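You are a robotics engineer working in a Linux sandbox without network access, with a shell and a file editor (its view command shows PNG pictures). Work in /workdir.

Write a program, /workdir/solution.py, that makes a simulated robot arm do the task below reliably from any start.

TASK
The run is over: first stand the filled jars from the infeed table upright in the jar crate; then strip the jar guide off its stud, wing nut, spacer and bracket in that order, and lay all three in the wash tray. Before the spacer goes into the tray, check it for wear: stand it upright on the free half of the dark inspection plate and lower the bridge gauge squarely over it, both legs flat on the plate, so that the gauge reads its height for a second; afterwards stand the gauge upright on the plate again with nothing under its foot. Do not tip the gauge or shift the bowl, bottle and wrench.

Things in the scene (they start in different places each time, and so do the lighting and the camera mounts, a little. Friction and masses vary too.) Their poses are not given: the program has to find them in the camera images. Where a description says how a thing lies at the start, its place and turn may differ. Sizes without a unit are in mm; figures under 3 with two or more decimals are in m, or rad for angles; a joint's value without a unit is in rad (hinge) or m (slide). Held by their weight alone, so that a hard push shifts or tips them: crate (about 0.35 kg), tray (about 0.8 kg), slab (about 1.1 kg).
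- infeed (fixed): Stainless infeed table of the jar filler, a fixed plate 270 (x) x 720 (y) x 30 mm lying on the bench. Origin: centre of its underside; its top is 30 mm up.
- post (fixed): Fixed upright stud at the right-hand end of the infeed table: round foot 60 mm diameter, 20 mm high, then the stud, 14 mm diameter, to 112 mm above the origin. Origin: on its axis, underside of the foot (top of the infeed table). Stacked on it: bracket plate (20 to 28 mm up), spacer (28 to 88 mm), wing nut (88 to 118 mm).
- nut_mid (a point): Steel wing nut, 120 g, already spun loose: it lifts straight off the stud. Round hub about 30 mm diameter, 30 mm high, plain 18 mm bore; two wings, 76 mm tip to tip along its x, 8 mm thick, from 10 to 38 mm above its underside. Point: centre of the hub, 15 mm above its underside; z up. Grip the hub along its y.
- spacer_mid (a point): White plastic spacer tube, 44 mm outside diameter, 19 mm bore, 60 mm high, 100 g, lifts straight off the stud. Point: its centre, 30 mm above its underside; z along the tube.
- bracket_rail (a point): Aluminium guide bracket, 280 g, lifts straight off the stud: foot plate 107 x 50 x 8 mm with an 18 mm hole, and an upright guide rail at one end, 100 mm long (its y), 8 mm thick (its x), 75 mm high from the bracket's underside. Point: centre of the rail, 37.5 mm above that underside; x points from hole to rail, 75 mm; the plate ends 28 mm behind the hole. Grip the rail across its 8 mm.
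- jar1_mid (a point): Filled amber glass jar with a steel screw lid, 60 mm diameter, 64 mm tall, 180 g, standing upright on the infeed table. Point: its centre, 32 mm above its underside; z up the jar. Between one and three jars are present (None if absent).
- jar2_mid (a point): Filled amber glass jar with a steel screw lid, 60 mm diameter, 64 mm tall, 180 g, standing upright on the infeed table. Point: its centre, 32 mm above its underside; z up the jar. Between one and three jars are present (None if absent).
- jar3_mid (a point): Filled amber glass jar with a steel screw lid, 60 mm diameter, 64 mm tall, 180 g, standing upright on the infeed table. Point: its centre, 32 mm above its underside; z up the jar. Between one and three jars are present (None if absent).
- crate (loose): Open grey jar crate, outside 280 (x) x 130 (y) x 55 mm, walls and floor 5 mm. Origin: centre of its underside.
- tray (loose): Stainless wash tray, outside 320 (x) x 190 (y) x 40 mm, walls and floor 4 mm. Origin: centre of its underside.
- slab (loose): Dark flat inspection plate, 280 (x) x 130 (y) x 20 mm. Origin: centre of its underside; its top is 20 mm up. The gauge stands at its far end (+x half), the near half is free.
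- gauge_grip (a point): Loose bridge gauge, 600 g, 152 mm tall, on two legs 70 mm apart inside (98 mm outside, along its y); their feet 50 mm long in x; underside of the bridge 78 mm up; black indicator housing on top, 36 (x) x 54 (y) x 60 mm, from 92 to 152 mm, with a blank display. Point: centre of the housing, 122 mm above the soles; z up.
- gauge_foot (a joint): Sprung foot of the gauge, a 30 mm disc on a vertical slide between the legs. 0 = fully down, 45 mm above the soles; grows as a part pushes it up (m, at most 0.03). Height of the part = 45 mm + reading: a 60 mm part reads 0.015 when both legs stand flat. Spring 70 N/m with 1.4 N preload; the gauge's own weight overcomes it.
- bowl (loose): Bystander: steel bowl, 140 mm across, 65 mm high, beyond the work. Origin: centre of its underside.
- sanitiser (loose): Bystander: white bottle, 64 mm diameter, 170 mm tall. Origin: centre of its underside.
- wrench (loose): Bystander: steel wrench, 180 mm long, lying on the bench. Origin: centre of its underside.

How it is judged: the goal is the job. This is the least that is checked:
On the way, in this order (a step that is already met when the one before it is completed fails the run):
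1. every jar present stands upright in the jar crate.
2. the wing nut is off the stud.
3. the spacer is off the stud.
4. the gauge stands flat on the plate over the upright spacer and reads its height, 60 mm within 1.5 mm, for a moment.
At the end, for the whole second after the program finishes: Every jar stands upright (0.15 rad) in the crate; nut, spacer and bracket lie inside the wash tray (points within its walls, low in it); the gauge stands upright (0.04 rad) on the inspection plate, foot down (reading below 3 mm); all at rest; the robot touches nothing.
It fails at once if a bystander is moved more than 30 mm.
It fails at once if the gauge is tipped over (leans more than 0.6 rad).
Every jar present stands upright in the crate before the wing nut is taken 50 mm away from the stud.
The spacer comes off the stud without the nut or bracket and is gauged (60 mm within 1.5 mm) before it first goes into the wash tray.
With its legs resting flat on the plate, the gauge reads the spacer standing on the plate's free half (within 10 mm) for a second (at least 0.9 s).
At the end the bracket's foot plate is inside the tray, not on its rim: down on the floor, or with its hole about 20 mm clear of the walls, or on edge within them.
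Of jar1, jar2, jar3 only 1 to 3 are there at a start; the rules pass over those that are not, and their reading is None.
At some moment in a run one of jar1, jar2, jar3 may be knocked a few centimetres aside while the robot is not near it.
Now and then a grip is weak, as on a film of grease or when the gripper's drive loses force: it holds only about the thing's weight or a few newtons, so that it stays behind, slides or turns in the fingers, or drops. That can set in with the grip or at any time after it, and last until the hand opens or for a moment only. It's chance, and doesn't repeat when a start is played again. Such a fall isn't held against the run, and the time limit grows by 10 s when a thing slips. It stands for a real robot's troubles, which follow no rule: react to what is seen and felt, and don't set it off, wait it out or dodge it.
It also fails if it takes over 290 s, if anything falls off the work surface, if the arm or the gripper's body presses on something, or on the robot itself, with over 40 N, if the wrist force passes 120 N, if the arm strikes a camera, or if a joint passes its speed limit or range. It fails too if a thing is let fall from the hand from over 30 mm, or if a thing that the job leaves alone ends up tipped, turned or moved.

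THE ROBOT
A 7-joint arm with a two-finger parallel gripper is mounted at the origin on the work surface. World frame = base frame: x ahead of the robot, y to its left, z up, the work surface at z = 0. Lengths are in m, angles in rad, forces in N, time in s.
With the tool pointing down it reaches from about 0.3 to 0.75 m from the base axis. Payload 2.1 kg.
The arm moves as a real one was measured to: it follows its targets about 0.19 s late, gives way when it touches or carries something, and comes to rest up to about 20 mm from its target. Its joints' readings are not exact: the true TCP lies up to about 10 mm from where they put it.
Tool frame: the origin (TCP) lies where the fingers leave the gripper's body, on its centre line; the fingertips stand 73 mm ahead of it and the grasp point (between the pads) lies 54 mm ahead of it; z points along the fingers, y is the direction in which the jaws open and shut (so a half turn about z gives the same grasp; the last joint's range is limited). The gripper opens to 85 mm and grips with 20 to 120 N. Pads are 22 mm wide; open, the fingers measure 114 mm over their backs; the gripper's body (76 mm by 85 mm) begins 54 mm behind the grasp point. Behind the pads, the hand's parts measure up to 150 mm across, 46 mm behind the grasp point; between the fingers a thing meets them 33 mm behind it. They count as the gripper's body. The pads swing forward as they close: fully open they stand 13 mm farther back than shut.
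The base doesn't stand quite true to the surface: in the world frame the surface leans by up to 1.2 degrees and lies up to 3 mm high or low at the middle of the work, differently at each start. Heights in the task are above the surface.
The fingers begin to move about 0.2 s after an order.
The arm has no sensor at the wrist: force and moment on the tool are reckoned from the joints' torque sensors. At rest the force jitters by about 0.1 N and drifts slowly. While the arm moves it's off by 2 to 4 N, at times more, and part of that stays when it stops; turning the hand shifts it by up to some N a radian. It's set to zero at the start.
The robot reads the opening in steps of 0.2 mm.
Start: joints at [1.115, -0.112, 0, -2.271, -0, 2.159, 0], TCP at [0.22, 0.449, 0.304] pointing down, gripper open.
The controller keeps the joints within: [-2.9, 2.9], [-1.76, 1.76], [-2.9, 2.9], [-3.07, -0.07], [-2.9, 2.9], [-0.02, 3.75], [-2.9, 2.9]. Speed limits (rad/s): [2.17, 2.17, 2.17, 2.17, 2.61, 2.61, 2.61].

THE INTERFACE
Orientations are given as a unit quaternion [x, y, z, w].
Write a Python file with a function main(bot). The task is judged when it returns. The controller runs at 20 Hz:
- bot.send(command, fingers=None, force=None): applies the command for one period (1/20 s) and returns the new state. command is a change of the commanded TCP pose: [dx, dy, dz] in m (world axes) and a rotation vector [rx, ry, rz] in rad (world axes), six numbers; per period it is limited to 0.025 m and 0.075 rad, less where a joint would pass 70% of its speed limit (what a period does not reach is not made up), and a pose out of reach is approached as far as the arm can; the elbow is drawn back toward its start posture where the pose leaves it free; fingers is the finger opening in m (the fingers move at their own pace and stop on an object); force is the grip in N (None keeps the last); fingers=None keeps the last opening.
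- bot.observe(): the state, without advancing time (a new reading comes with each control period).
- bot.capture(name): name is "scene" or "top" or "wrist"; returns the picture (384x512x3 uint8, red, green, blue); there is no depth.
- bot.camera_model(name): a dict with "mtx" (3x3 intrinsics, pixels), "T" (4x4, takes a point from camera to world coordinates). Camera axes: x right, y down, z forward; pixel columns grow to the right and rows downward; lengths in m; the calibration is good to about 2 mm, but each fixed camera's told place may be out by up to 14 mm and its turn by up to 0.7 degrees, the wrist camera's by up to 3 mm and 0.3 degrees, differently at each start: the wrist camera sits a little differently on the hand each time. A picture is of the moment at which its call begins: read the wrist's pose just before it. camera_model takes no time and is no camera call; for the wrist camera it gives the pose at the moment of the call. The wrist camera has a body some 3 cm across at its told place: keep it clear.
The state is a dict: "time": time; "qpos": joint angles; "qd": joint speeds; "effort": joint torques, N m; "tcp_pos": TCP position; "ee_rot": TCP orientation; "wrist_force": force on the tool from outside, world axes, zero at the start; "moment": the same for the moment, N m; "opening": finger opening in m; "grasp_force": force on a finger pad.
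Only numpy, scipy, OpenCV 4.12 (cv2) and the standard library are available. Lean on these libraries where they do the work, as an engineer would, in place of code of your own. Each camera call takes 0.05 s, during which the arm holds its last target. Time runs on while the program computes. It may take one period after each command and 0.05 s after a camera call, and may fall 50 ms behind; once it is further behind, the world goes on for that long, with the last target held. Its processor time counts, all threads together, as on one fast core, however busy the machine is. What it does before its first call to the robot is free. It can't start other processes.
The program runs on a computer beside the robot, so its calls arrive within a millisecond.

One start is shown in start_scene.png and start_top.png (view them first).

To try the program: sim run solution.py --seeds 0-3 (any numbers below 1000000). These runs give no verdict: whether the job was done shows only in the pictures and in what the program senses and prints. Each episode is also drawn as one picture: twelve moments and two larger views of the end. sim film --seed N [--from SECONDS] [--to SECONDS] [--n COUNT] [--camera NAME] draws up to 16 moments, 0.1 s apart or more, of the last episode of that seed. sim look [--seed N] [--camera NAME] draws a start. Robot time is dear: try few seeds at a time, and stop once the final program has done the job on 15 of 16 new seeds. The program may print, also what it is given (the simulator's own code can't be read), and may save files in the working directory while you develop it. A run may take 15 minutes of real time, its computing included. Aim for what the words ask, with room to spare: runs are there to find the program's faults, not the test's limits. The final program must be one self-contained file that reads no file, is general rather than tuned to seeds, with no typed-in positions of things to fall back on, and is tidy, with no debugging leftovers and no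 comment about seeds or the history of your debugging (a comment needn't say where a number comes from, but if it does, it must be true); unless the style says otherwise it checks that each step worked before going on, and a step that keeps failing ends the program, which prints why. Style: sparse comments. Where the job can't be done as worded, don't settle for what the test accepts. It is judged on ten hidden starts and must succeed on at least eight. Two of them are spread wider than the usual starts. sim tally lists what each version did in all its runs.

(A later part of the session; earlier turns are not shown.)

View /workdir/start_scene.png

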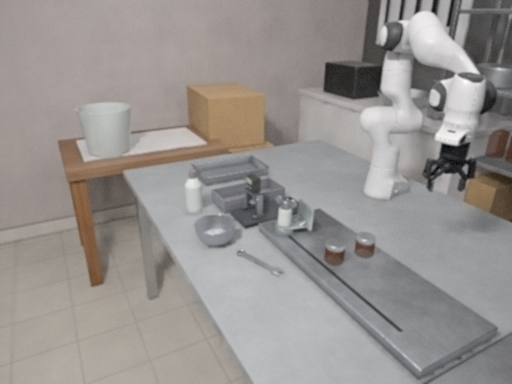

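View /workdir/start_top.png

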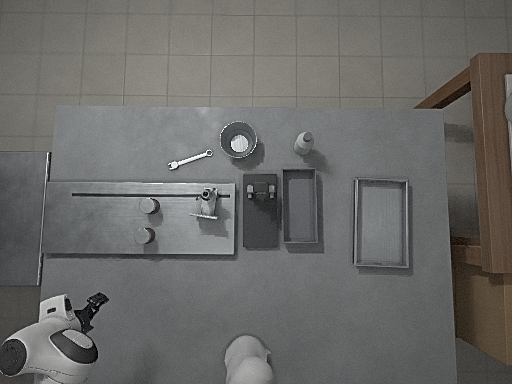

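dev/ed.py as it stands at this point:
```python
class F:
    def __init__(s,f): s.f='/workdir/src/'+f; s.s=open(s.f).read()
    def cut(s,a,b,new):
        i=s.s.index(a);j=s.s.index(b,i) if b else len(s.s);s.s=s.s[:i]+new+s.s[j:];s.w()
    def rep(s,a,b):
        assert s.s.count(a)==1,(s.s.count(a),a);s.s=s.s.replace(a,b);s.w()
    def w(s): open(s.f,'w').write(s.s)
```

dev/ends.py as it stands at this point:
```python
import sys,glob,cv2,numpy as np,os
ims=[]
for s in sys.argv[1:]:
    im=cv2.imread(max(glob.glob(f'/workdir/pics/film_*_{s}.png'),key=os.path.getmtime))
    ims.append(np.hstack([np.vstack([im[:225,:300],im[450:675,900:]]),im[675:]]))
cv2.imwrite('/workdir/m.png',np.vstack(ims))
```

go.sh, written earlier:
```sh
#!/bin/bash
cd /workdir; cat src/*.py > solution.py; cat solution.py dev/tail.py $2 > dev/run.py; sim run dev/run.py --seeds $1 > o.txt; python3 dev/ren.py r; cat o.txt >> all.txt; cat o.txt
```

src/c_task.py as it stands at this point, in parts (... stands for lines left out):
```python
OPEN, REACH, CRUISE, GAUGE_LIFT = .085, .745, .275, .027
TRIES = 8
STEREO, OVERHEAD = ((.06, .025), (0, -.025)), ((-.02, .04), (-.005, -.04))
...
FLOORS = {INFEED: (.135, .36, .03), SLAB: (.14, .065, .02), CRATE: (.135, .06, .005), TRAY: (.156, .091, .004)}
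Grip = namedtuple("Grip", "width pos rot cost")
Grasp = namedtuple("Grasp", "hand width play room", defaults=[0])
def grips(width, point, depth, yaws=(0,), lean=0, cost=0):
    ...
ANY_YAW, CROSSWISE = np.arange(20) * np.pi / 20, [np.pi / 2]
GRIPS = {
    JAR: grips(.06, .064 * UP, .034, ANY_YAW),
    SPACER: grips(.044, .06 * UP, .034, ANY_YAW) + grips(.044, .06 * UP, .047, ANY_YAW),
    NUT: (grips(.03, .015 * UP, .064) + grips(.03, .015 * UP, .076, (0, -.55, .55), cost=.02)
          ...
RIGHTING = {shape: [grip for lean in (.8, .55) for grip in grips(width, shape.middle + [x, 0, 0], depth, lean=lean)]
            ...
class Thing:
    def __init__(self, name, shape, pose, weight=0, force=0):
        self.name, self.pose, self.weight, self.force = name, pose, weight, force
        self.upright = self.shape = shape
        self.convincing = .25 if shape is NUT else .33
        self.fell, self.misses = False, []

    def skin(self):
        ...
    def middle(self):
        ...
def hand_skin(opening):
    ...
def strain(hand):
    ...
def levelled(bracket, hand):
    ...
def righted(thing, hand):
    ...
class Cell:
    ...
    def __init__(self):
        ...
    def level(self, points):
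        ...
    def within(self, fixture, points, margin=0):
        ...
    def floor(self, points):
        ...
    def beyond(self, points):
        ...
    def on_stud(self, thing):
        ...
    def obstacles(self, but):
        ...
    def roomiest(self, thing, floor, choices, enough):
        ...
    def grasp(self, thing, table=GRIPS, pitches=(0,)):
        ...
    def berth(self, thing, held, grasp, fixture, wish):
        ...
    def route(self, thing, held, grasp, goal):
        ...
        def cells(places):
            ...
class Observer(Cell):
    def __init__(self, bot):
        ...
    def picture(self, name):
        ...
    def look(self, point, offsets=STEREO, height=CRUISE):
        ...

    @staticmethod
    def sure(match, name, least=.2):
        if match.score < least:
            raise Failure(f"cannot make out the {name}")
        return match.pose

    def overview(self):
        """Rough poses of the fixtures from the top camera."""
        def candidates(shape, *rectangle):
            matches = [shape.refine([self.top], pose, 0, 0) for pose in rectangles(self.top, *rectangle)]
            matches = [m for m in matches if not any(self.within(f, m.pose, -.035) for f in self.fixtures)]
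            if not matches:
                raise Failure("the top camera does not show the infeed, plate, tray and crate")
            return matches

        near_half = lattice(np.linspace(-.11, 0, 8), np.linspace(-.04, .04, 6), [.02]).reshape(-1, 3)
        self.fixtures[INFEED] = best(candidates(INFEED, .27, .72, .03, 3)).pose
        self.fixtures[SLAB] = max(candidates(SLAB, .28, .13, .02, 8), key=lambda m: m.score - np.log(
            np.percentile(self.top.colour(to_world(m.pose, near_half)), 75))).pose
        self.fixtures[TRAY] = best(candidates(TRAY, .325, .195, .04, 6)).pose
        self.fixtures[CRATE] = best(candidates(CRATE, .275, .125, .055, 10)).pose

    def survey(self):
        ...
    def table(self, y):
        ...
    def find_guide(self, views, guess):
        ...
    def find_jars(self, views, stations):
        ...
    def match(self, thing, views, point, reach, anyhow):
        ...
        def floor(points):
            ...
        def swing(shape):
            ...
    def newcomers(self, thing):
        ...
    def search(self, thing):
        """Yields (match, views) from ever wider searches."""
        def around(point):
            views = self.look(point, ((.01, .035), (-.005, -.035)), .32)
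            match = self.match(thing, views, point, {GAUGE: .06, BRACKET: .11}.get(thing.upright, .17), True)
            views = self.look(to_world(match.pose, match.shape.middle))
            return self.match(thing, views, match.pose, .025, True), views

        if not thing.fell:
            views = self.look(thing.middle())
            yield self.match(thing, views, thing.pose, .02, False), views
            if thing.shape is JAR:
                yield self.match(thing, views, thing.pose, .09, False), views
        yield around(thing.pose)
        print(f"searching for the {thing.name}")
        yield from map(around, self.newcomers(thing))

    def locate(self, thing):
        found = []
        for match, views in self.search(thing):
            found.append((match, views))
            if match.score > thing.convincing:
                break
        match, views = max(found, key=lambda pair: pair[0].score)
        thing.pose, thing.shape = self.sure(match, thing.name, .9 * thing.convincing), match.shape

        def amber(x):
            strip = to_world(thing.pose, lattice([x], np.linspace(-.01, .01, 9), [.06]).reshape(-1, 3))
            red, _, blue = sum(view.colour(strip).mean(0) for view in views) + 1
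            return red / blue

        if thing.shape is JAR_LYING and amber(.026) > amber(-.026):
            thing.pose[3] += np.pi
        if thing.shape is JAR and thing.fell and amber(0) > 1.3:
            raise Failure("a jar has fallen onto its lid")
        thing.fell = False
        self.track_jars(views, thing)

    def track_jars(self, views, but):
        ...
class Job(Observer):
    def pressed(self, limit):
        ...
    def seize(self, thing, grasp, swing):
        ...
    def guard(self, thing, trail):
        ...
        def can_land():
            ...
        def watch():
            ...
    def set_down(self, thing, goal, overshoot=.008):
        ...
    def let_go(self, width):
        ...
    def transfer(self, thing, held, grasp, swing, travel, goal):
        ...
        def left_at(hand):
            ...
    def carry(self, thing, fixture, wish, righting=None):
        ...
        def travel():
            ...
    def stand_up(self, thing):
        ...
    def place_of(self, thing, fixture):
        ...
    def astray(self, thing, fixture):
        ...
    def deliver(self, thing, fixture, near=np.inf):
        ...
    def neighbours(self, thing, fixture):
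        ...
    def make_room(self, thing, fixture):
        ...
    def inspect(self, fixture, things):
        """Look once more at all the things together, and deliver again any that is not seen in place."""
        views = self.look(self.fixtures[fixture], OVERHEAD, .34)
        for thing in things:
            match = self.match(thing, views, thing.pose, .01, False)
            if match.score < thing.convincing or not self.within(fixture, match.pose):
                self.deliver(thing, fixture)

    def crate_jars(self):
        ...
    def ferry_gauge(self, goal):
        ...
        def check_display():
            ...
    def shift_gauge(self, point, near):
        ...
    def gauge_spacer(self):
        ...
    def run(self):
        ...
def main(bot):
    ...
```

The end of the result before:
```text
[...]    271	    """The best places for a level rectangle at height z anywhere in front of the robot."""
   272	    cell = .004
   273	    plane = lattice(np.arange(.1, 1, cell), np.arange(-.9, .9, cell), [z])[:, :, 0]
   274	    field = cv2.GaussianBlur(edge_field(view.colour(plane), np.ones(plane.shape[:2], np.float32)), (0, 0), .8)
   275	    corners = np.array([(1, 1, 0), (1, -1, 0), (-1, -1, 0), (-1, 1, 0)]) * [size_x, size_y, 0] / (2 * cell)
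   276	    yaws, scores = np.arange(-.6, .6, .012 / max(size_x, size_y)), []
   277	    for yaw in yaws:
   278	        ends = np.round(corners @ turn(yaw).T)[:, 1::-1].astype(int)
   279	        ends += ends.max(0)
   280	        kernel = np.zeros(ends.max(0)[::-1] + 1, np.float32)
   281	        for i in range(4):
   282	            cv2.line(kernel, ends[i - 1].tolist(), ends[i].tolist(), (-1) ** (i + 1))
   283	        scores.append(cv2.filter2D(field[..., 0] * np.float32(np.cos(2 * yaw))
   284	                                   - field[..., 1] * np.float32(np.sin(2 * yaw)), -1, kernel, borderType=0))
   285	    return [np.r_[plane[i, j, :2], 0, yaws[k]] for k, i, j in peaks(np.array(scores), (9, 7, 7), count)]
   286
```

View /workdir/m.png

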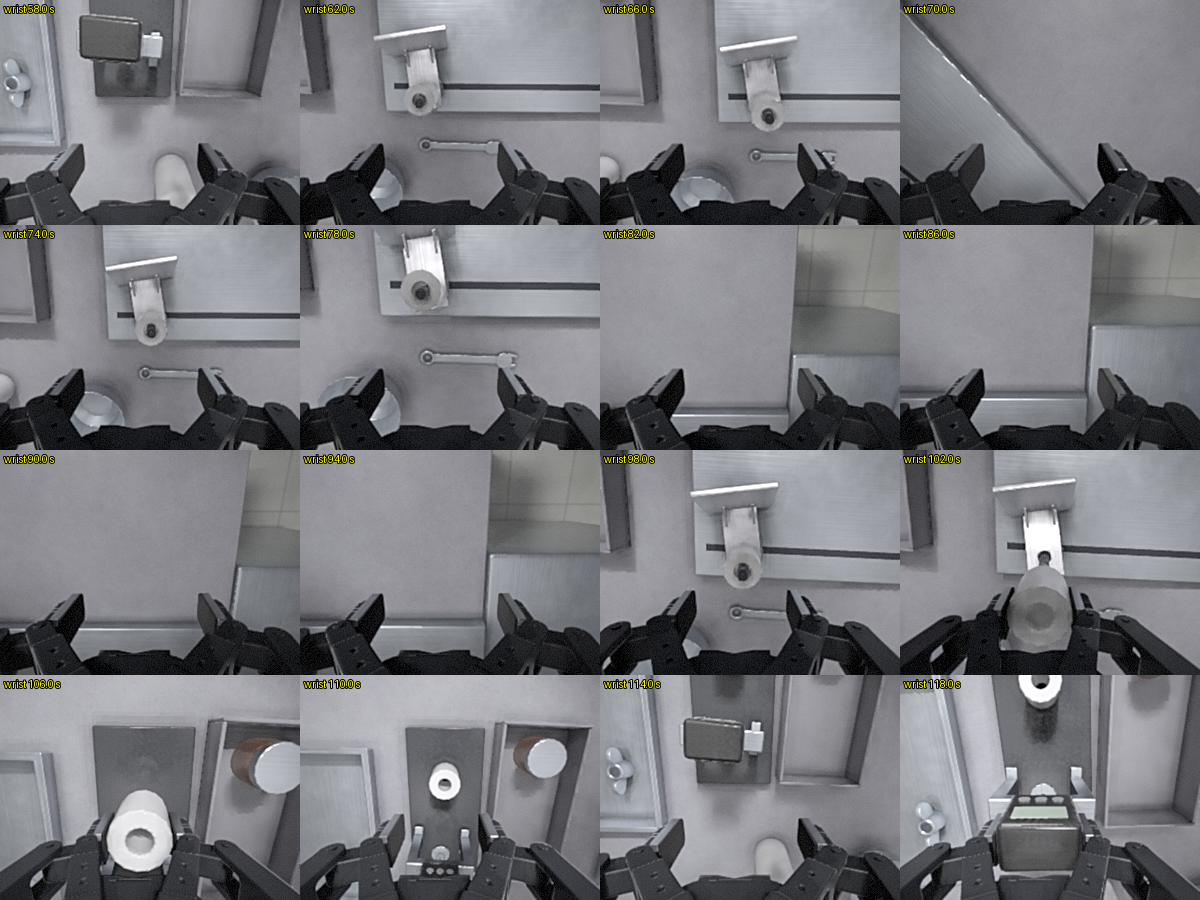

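```bash
cd /workdir && cat dev/lib.py; ls data | head -50; python3 - <<'E'
import re,collections,numpy as np
d=collections.defaultdict(list)
for l in open('/workdir/all.txt'):
    m=re.search(r'loc (\S+) ([\d.]+) \[\s*(\S+)\s+(\S+)\s+(\S+)',l)
    if m:
        n=re.sub(r'\[\d\]','',m[1]);z=float(m[5]);d[n,'hi' if z>.045 else 'mid' if z>.016 else 'lo'].append(float(m[2]))
    if 'survey' in l:
        for n,s in dict(re.findall(r'([A-Z]+) ([\d.]+)',l)).items(): d['survey',n].append(float(s))
for k in sorted(d): print(k,len(d[k]),np.percentile(d[k],[0,10,50,100]))
E
grep survey all.txt | tail -14 | cut -c1-300
```

```text
import glob,pickle,time,sys
exec(''.join(open(f).read() for f in sorted(glob.glob('/workdir/src/*.py'))))
np.set_printoptions(precision=3,suppress=True,linewidth=200)
def mk(v): return View(v['name'],np.mean([v['img']]+v.get('more',[]),0),v['K'],v['T'])
def draw(view,items,z=2):
    im=cv2.resize(view.image[:,:,::-1].astype(np.uint8),None,fx=z,fy=z,interpolation=cv2.INTER_CUBIC)
    for m,c in zip(items,[(0,0,255),(0,255,0),(255,80,0),(0,255,255),(255,0,255),(255,255,0)]*9):
        for u in view.project(pts(m,view)): cv2.circle(im,tuple(np.round(((u+.5)*z-.5)*8).astype(int).tolist()),5,c,-1,cv2.LINE_AA,3)
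    return im
def grid(ims,n,f='/workdir/m.png'):
    ims=list(ims);ims+=[ims[0]*0]*(-len(ims)%n); cv2.imwrite(f,np.vstack([np.hstack(ims[i:i+n]) for i in range(0,len(ims),n)]))

def pts(m,view):
    c=to_world(m.pose,m.shape.middle);return Rot.from_rotvec(np.r_[m.tilt,0]).apply(m.shape.edges(m.pose,view)[0]-c)+c
def crop(v,items,p,w=85,z=3):
    u=v.project(np.array([p]))[0];return cv2.getRectSubPix(draw(v,items,z),(2*w*z,2*w*z),tuple((u*z).tolist()))
c4.pkl
c5.pkl
g0.pkl
g1.pkl
g2.pkl
g3.pkl
ident.pkl
r0.pkl
r1.pkl
r10.pkl
r11.pkl
r12.pkl
r13.pkl
r14.pkl
r2.pkl
r3.pkl
r4.pkl
r5.pkl
r6.pkl
r7.pkl
r8.pkl
r9.pkl
rd1.pkl
rd4.pkl
rd5.pkl
rd7.pkl
re1.pkl
re4.pkl
re5.pkl
re7.pkl
rf5.pkl
s_321600.pkl
sv10.pkl
sv11.pkl
sv12.pkl
sv13.pkl
sv14.pkl
sv3.pkl
sv4.pkl
sv5.pkl
sv6.pkl
sv7.pkl
sv8.pkl
sv9.pkl
top0.pkl
top1.pkl
top10.pkl
top11.pkl
top12.pkl
top13.pkl
('BRACKET', 'hi') 3 [0.34  0.342 0.35  0.35 ]
('BRACKET', 'lo') 16 [0.53  0.565 0.59  0.63 ]
('BRACKET', 'mid') 2 [0.36  0.363 0.375 0.39 ]
('BRACKET_ON_RAIL', 'lo') 1 [0.61 0.61 0.61 0.61]
('BRACKET_ON_RAIL', 'mid') 1 [0.67 0.67 0.67 0.67]
('GAUGE', 'lo') 2 [0.21 0.23 0.31 0.41]
('GAUGE', 'mid') 57 [0.43 0.44 0.49 0.56]
('JAR', 'lo') 66 [0.36 0.45 0.53 0.62]
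('JAR', 'mid') 50 [0.45 0.46 0.49 0.54]
('JAR_LYING', 'lo') 2 [0.53  0.538 0.57  0.61 ]
('JAR_LYING', 'mid') 2 [0.56 0.56 0.56 0.56]
('NUT', 'hi') 28 [0.32 0.33 0.34 0.38]
('NUT', 'lo') 29 [0.43 0.43 0.47 0.52]
('SPACER', 'hi') 25 [0.35  0.364 0.44  0.49 ]
('SPACER', 'lo') 25 [0.56 0.59 0.66 0.74]
('SPACER', 'mid') 54 [0.63 0.71 0.72 0.75]
('SPACER_LYING', 'lo') 2 [0.53 0.53 0.53 0.53]
('SPACER_LYING', 'mid') 16 [0.34  0.415 0.5   0.7  ]
('list(LEANING)', 'hi') 24 [0.42 0.43 0.5  0.54]
('list(NUT_TOPPLED)', 'lo') 11 [0.31 0.31 0.33 0.48]
('list(NUT_TOPPLED)', 'mid') 14 [0.27  0.324 0.465 0.47 ]
('survey', 'BRACKET') 42 [0.26 0.32 0.37 0.46]
('survey', 'CRATE') 42 [0.37 0.38 0.44 0.49]
('survey', 'GAUGE') 42 [0.43 0.48 0.5  0.53]
('survey', 'INFEED') 42 [0.36 0.39 0.43 0.46]
('survey', 'JAR') 42 [0.19 0.2  0.31 0.57]
('survey', 'NUT') 42 [0.21 0.3  0.33 0.36]
('survey', 'SLAB') 42 [0.34 0.39 0.48 0.62]
('survey', 'STACK') 42 [0.22  0.291 0.33  0.38 ]
('survey', 'TRAY') 42 [0.46 0.47 0.54 0.58]
      20.7 survey 1 jars INFEED 0.43 STACK 0.42 STACK 0.25 STACK 0.17 STACK 0.11 STACK 0.12 SLAB 0.54 CRATE 0.47 TRAY 0.55 INFEED 0.43 SLAB 0.48 CRATE 0.45 TRAY 0.56 STACK 0.33 NUT 0.33 BRACKET 0.37 JAR 0.52 GAUGE 0.50 [-0.0038  0.0071  0.0136] stud dz 1.2
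      20.6 survey 2 jars INFEED 0.45 STACK 0.51 STACK 0.17 STACK 0.20 STACK 0.20 STACK 0.17 SLAB 0.53 CRATE 0.41 TRAY 0.56 INFEED 0.45 SLAB 0.42 CRATE 0.37 TRAY 0.55 STACK 0.33 NUT 0.34 BRACKET 0.26 JAR 0.43 JAR 0.51 JAR 0.42 JAR 0.50 GAUGE 0.51 [-0.0017  0.0091  0.0129] stud dz 1.7
      19.8 survey 1 jars INFEED 0.43 STACK 0.43 STACK 0.16 STACK 0.14 STACK 0.17 STACK 0.09 CRATE 0.39 SLAB 0.40 TRAY 0.56 INFEED 0.43 SLAB 0.40 CRATE 0.39 TRAY 0.51 STACK 0.37 NUT 0.35 BRACKET 0.38 JAR 0.57 JAR 0.57 GAUGE 0.50 [ 0.0062 -0.007  -0.0046] stud dz 2.8
      20.7 survey 1 jars INFEED 0.42 STACK 0.45 STACK 0.15 STACK 0.14 STACK 0.12 STACK 0.16 CRATE 0.49 SLAB 0.62 TRAY 0.47 INFEED 0.42 SLAB 0.57 CRATE 0.44 TRAY 0.47 STACK 0.32 NUT 0.34 BRACKET 0.34 JAR 0.52 JAR 0.31 GAUGE 0.52 [ 0.0046 -0.0041 -0.0064] stud dz 2.0
      20.7 survey 1 jars INFEED 0.43 STACK 0.42 STACK 0.25 STACK 0.17 STACK 0.14 STACK 0.13 SLAB 0.54 CRATE 0.47 TRAY 0.55 INFEED 0.43 SLAB 0.48 CRATE 0.45 TRAY 0.55 STACK 0.33 NUT 0.32 BRACKET 0.37 JAR 0.51 GAUGE 0.50 [-0.0037  0.007   0.0135] stud dz 1.1
      20.6 survey 2 jars INFEED 0.45 STACK 0.51 STACK 0.17 STACK 0.20 STACK 0.20 STACK 0.17 SLAB 0.53 CRATE 0.40 TRAY 0.56 INFEED 0.45 SLAB 0.42 CRATE 0.37 TRAY 0.55 STACK 0.33 NUT 0.34 BRACKET 0.26 JAR 0.43 JAR 0.51 JAR 0.42 JAR 0.50 GAUGE 0.50 [-0.0017  0.009   0.013 ] stud dz 1.8
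      20.5 survey 1 jars INFEED 0.42 STACK 0.45 STACK 0.14 STACK 0.14 STACK 0.12 STACK 0.16 CRATE 0.49 SLAB 0.62 TRAY 0.47 INFEED 0.42 SLAB 0.57 CRATE 0.44 TRAY 0.47 STACK 0.33 NUT 0.34 BRACKET 0.34 JAR 0.51 JAR 0.30 GAUGE 0.52 [ 0.0046 -0.0041 -0.0064] stud dz 2.1
      20.5 survey 1 jars INFEED 0.43 STACK 0.42 STACK 0.25 STACK 0.17 STACK 0.11 STACK 0.12 SLAB 0.54 CRATE 0.47 TRAY 0.55 INFEED 0.43 SLAB 0.48 CRATE 0.45 TRAY 0.56 STACK 0.33 NUT 0.33 BRACKET 0.37 JAR 0.52 GAUGE 0.50 [-0.0038  0.0072  0.0136] stud dz 1.2
      20.7 survey 1 jars INFEED 0.42 STACK 0.44 STACK 0.14 STACK 0.14 STACK 0.12 STACK 0.16 CRATE 0.49 SLAB 0.62 TRAY 0.47 INFEED 0.42 SLAB 0.57 CRATE 0.44 TRAY 0.47 STACK 0.33 NUT 0.34 BRACKET 0.34 JAR 0.51 JAR 0.31 GAUGE 0.52 [ 0.0046 -0.0041 -0.0064] stud dz 2.0
      20.3 survey 1 jars INFEED 0.43 STACK 0.42 STACK 0.25 STACK 0.18 STACK 0.13 STACK 0.15 SLAB 0.54 CRATE 0.47 TRAY 0.55 INFEED 0.43 SLAB 0.48 CRATE 0.45 TRAY 0.56 STACK 0.34 NUT 0.33 BRACKET 0.37 JAR 0.52 GAUGE 0.50 [-0.0037  0.0069  0.0135] stud dz 1.3
      20.6 survey 1 jars INFEED 0.42 STACK 0.45 STACK 0.15 STACK 0.14 STACK 0.16 STACK 0.14 CRATE 0.49 SLAB 0.62 TRAY 0.47 INFEED 0.42 SLAB 0.57 CRATE 0.44 TRAY 0.47 STACK 0.33 NUT 0.34 BRACKET 0.34 JAR 0.51 JAR 0.31 GAUGE 0.52 [ 0.0046 -0.0042 -0.0064] stud dz 2.1
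      20.7 survey 1 jars INFEED 0.43 STACK 0.42 STACK 0.25 STACK 0.18 STACK 0.14 STACK 0.12 SLAB 0.54 CRATE 0.47 TRAY 0.55 INFEED 0.43 SLAB 0.48 CRATE 0.45 TRAY 0.55 STACK 0.33 NUT 0.33 BRACKET 0.37 JAR 0.49 GAUGE 0.50 [-0.0037  0.0069  0.0135] stud dz 1.3
      20.9 survey 1 jars INFEED 0.42 STACK 0.45 STACK 0.15 STACK 0.13 STACK 0.16 STACK 0.12 CRATE 0.49 SLAB 0.62 TRAY 0.47 INFEED 0.42 SLAB 0.57 CRATE 0.44 TRAY 0.47 STACK 0.33 NUT 0.35 BRACKET 0.34 JAR 0.50 JAR 0.31 GAUGE 0.52 [ 0.0045 -0.004  -0.0064] stud dz 2.0
      20.3 survey 1 jars INFEED 0.43 STACK 0.42 STACK 0.25 STACK 0.18 STACK 0.13 STACK 0.14 SLAB 0.54 CRATE 0.47 TRAY 0.55 INFEED 0.43 SLAB 0.48 CRATE 0.45 TRAY 0.56 STACK 0.33 NUT 0.33 BRACKET 0.37 JAR 0.51 GAUGE 0.50 [-0.0037  0.0069  0.0135] stud dz 1.3
```

```bash
cd /workdir/dev && cat > null.py <<'E'
from lib import *
for s in list(range(10)):
    V,L,F,X=pickle.load(open(f'../data/r{s}.pkl','rb'))
    if 'POST' not in X: continue
    post=X['POST'];out=[]
    def vs(test):
        f=[f for f in F if f[0] and test(f) and len(f[1])==2]
        return [mk(V[i]) for i in f[0][1]] if f else None
    sp=vs(lambda f:f[0]=='SPACER' and f[3][1][2]>.045); br=vs(lambda f:'LEANING' in f[0])
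    if not(sp and br): continue
    S=lambda v:SPACER.fit(v,raised(post,.028),.004,0,.001,3).score
    N=lambda v:NUT.fit(v,raised(post,.088),.004,1.6,.001,3).score
    cr=vs(lambda f:f[0]=='CRATE');tr=vs(lambda f:f[0]=='TRAY')
    e=lambda sh,v,fx,sw:max(sh.fit(v,np.r_[to_world(X[fx],[x,y,.005]),0],.02,sw,.001,8).score for x in(-.088,0,.07) for y in (-.02,.02))
    print(s,'spacer present %.2f absent %.2f | nut absent %.2f | empty crate jar %.2f | empty tray sp %.2f'%(S(sp),S(br),N(sp),e(JAR,cr,'CRATE',0),e(SPACER,tr,'TRAY',0)))
E
python3 null.py; grep "loc JAR 0.3\|loc JAR 0.4[0-2]" ../all.txt
```

```text
      24.0 loc JAR 0.38 [0.4564 0.3081 0.0136 0.2531]
      42.7 loc JAR 0.36 [0.5732 0.3071 0.0099 0.002 ]
     129.4 loc JAR 0.39 [ 0.6023 -0.1706  0.0075  0.0456]
Traceback (most recent call last):
  File "/workdir/dev/null.py", line 3, in <module>
    V,L,F,X=pickle.load(open(f'../data/r{s}.pkl','rb'))
            ~~~~~~~~~~~^^^^^^^^^^^^^^^^^^^^^^^^^^^^^^^^
EOFError: Ran out of input
```

```bash
cd /workdir/dev && sed -i "s/^    V,L,F,X=pickle.*/    try: V,L,F,X=pickle.load(open(f'..\/data\/r{s}.pkl','rb'))\n    except Exception: continue/" null.py && python3 null.py
```

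```text
1 spacer present 0.49 absent 0.11 | nut absent 0.14 | empty crate jar 0.12 | empty tray sp 0.06
2 spacer present 0.45 absent 0.11 | nut absent 0.15 | empty crate jar 0.11 | empty tray sp 0.08
3 spacer present 0.39 absent 0.09 | nut absent 0.15 | empty crate jar 0.12 | empty tray sp 0.10
4 spacer present 0.37 absent 0.13 | nut absent 0.13 | empty crate jar 0.14 | empty tray sp 0.07
5 spacer present 0.46 absent 0.11 | nut absent 0.14 | empty crate jar 0.12 | empty tray sp 0.10
6 spacer present 0.38 absent 0.11 | nut absent 0.14 | empty crate jar 0.13 | empty tray sp 0.07
7 spacer present 0.43 absent 0.07 | nut absent 0.15 | empty crate jar 0.15 | empty tray sp 0.10
8 spacer present 0.36 absent 0.12 | nut absent 0.16 | empty crate jar 0.11 | empty tray sp 0.09
9 spacer present 0.47 absent 0.11 | nut absent 0.16 | empty crate jar 0.10 | empty tray sp 0.10
```

```bash
cd /workdir && python3 - <<'E'
import sys; sys.path.insert(0,'dev')
from ed import F
f=F('c_task.py')
f.rep("        self.convincing = .25 if shape is NUT else .33\n","")
f.rep("    def overview(self):",'''    def convincing(self, thing, match):
        """The score that the match needs; the nut, and the spacer while on the stud, show few edges."""
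        if match.shape is SPACER and apart(match.pose, self.fixtures[POST]) < .015:
            return .22
        return .25 if thing is self.nut else .33

    def overview(self):''')
f.rep("match.score > thing.convincing","match.score > self.convincing(thing, match)")
f.rep(".9 * thing.convincing",".9 * self.convincing(thing, match)")
f.rep("match.score < thing.convincing","match.score < self.convincing(thing, match)")
f.rep('''            views = self.look(thing.middle())
''','''            views = self.look(thing.middle())
            if thing.shape is JAR and self.match(thing, views[-1:], thing.pose, .008, False).score < .3:
                # It may have been knocked between the two pictures.
                views = self.look(thing.middle())
''')
E
./go.sh 107 | cut -c1-330
cd dev; cat > jm.py <<'E'
from lib import *
for s in list(range(1,15))+[107]:
    try: V,L,F,X=pickle.load(open(f'../data/r{s}.pkl','rb'))
    except Exception: continue
    if 'POST' not in X: continue
    J=sorted([f[3] for f in F if f[0]=='JAR' and len(f[1])==1 and f[1][0]<=4],key=lambda m:-m[0]);T=[X['POST']];o=[]
    for m in J:
        if apart(m[1],T).min()>.05: T.append(m[1]);o.append(round(float(m[0]),2))
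    print(s,o[:5])
E
python3 jm.py
```

```text
seed 107: ran (152.35 s, 7.55 s of it while the program computed)
  peaks (forces smoothed over 0.04 s; joint_speed as a share of its limit): {'wrist_N': 14.26, 'joint_speed': 0.47}
  printed:
      20.9 survey 1 jars INFEED 0.45 STACK 0.42 STACK 0.18 STACK 0.16 STACK 0.15 STACK 0.14 CRATE 0.48 SLAB 0.57 TRAY 0.48 INFEED 0.45 SLAB 0.51 CRATE 0.47 TRAY 0.48 STACK 0.34 NUT 0.28 BRACKET 0.32 JAR 0.48 JAR 0.59 GAUGE 0.52 [ 0.0028 -0.0066 -0.0102] stud dz 2.9
      27.1 loc JAR 0.47 [ 0.4614  0.355   0.0261 -0.0081]
      30.0   seize jar open 58.8 [ 0.5 -0.2  1.1] [-0.0081  0.      0.    ] room 0.020
      36.6   down jar [ 0.4 -0.3 -2.7] [ 0.3778 -0.1154  0.1045 -0.0481  0.      0.    ]
      40.1 loc JAR 0.53 [ 0.3785 -0.1159  0.0048 -0.0411]
      44.6 loc NUT 0.29 [ 0.6029  0.1388  0.1193 -0.5475]
      47.5   seize wing nut open 28.0 [0.6 0.3 0.8] [-0.5475  0.      0.    ] room 0.009
      55.5   down wing nut [ 0.3 -0.2  2. ] [ 0.586  -0.4572  0.0867 -0.0217  0.      0.    ]
      59.2 loc NUT 0.45 [ 0.5869 -0.4574  0.0073 -0.0079]
      63.2 loc SPACER 0.31 [ 0.604   0.1376  0.0646 -0.1452]
      66.1   seize spacer open 41.7 [-0.1 -0.1  0.8] [0.0119 0.     0.    ] room 0.011
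      74.3   down spacer [ 0.4 -0.6 -3.6] [ 0.4073 -0.2631  0.1299 -0.0078  0.      0.    ]
      77.9 loc SPACER 0.74 [ 0.412  -0.2631  0.0231 -0.3295]
      80.1 loc GAUGE 0.56 [ 0.5324 -0.2704  0.0211 -0.0847]
      82.6   seize gauge open 53.1 [ 0.2 -0.2  0.7] [-0.0847  0.      0.    ] room 0.020
      89.2   down gauge [ 0.5 -0.4  0.1] [ 0.412  -0.2631  0.2078 -0.0078  0.      0.    ]
      92.6 loc GAUGE 0.52 [ 0.4126 -0.2633  0.0217 -0.0139]
      96.1   seize gauge open 53.1 [-0.1  0.3  0.6] [-0.0139  0.      0.    ] room 0.020
     102.7   down gauge [0.7 0.3 1.4] [ 0.5423 -0.2642  0.2068 -0.0078  0.      0.    ]
     106.1 loc GAUGE 0.56 [ 0.5448 -0.2639  0.0213 -0.0072]
     108.4 loc SPACER 0.74 [ 0.412  -0.2631  0.0231 -0.3827]
     110.1 loc SPACER 0.74 [ 0.4119 -0.2631  0.0232 -0.4564]
     113.3   seize spacer open 42.3 [-0.2 -0.6  1.4] [0.0148 0.     0.    ] room 0.020
     118.9   down spacer [ 0.2 -0.2  2.2] [ 0.5327 -0.5201  0.1027 -0.0217  0.      0.    ]
     122.4 loc SPACER 0.58 [ 0.5343 -0.5204  0.0079 -0.4354]
     126.9 loc list(LEANING)[7] 0.48 [0.606  0.1391 0.0505 3.3063]
     134.2   seize bracket open 7.1 [17.2  3.  40. ] [-1.4061  0.     -0.    ] room 0.015
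     143.7   down bracket [-0.1 -0.7 -4.9] [ 0.4139 -0.4615  0.1198 -1.5925  0.     -0.    ]
     148.9 loc BRACKET 0.63 [ 0.489  -0.4626  0.0082  3.1302]
     151.1 job done
    KEY 131063475
seed 107 drawn, picture: /workdir/pics/film_82_107.png
1 run
1 [0.57, 0.19, 0.19, 0.15, 0.14]
2 [0.56, 0.55, 0.54, 0.2, 0.15]
3 [0.57, 0.49, 0.17, 0.17, 0.14]
4 [0.5, 0.22, 0.18, 0.13, 0.12]
5 [0.51, 0.22, 0.19, 0.17, 0.17]
6 [0.6, 0.57, 0.54, 0.19, 0.17]
7 [0.51, 0.43, 0.19, 0.17, 0.14]
8 [0.57, 0.56, 0.2, 0.17, 0.16]
9 [0.59, 0.55, 0.55, 0.2, 0.17]
10 [0.6, 0.58, 0.56, 0.21, 0.17]
11 [0.6, 0.57, 0.56, 0.16, 0.16]
12 [0.63, 0.62, 0.55, 0.22, 0.21]
13 [0.55, 0.2, 0.17, 0.17, 0.14]
14 [0.69, 0.54, 0.5, 0.21, 0.19]
107 [0.59, 0.16, 0.13, 0.12, 0.11]
```

```bash
cd /workdir && python3 - <<'E'
import sys; sys.path.insert(0,'dev')
from ed import F
f=F('c_task.py')
f.rep("the nut, and the spacer while on the stud, show few edges","nut and spacer show little contrast while on the stud")
f.rep("if match.shape is SPACER and apart","if match.shape in (NUT, SPACER) and apart")
E
cat src/*.py > solution.py; md5sum solution.py; sim run solution.py --seeds 200-203; python3 dev/ends.py 200 201 202 203
```

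View /workdir/m.png

```text
0d33cdb3baaf27d8c33ac64e84e36eba  solution.py
seed 200: ran (155.91 s, 6.86 s of it while the program computed)
  peaks (forces smoothed over 0.04 s; joint_speed as a share of its limit): {'wrist_N': 10.79, 'joint_speed': 0.45}
  printed:
    the grip on the gauge has gone weak
    job done
seed 201: ran (152.42 s, 7.22 s of it while the program computed)
  peaks (forces smoothed over 0.04 s; joint_speed as a share of its limit): {'wrist_N': 16.11, 'joint_speed': 0.46}
  printed:
    job done
seed 202: ran (167.15 s, 7.0 s of it while the program computed)
  peaks (forces smoothed over 0.04 s; joint_speed as a share of its limit): {'wrist_N': 16.09, 'joint_speed': 0.47}
  printed:
    job done
seed 203: ran (171.21 s, 7.26 s of it while the program computed)
  peaks (forces smoothed over 0.04 s; joint_speed as a share of its limit): {'wrist_N': 11.33, 'joint_speed': 0.47}
  printed:
    job done
seed 200 drawn, picture: /workdir/pics/film_86_200.png
seed 201 drawn, picture: /workdir/pics/film_86_201.png
seed 202 drawn, picture: /workdir/pics/film_86_202.png
seed 203 drawn, picture: /workdir/pics/film_86_203.png
4 run
```

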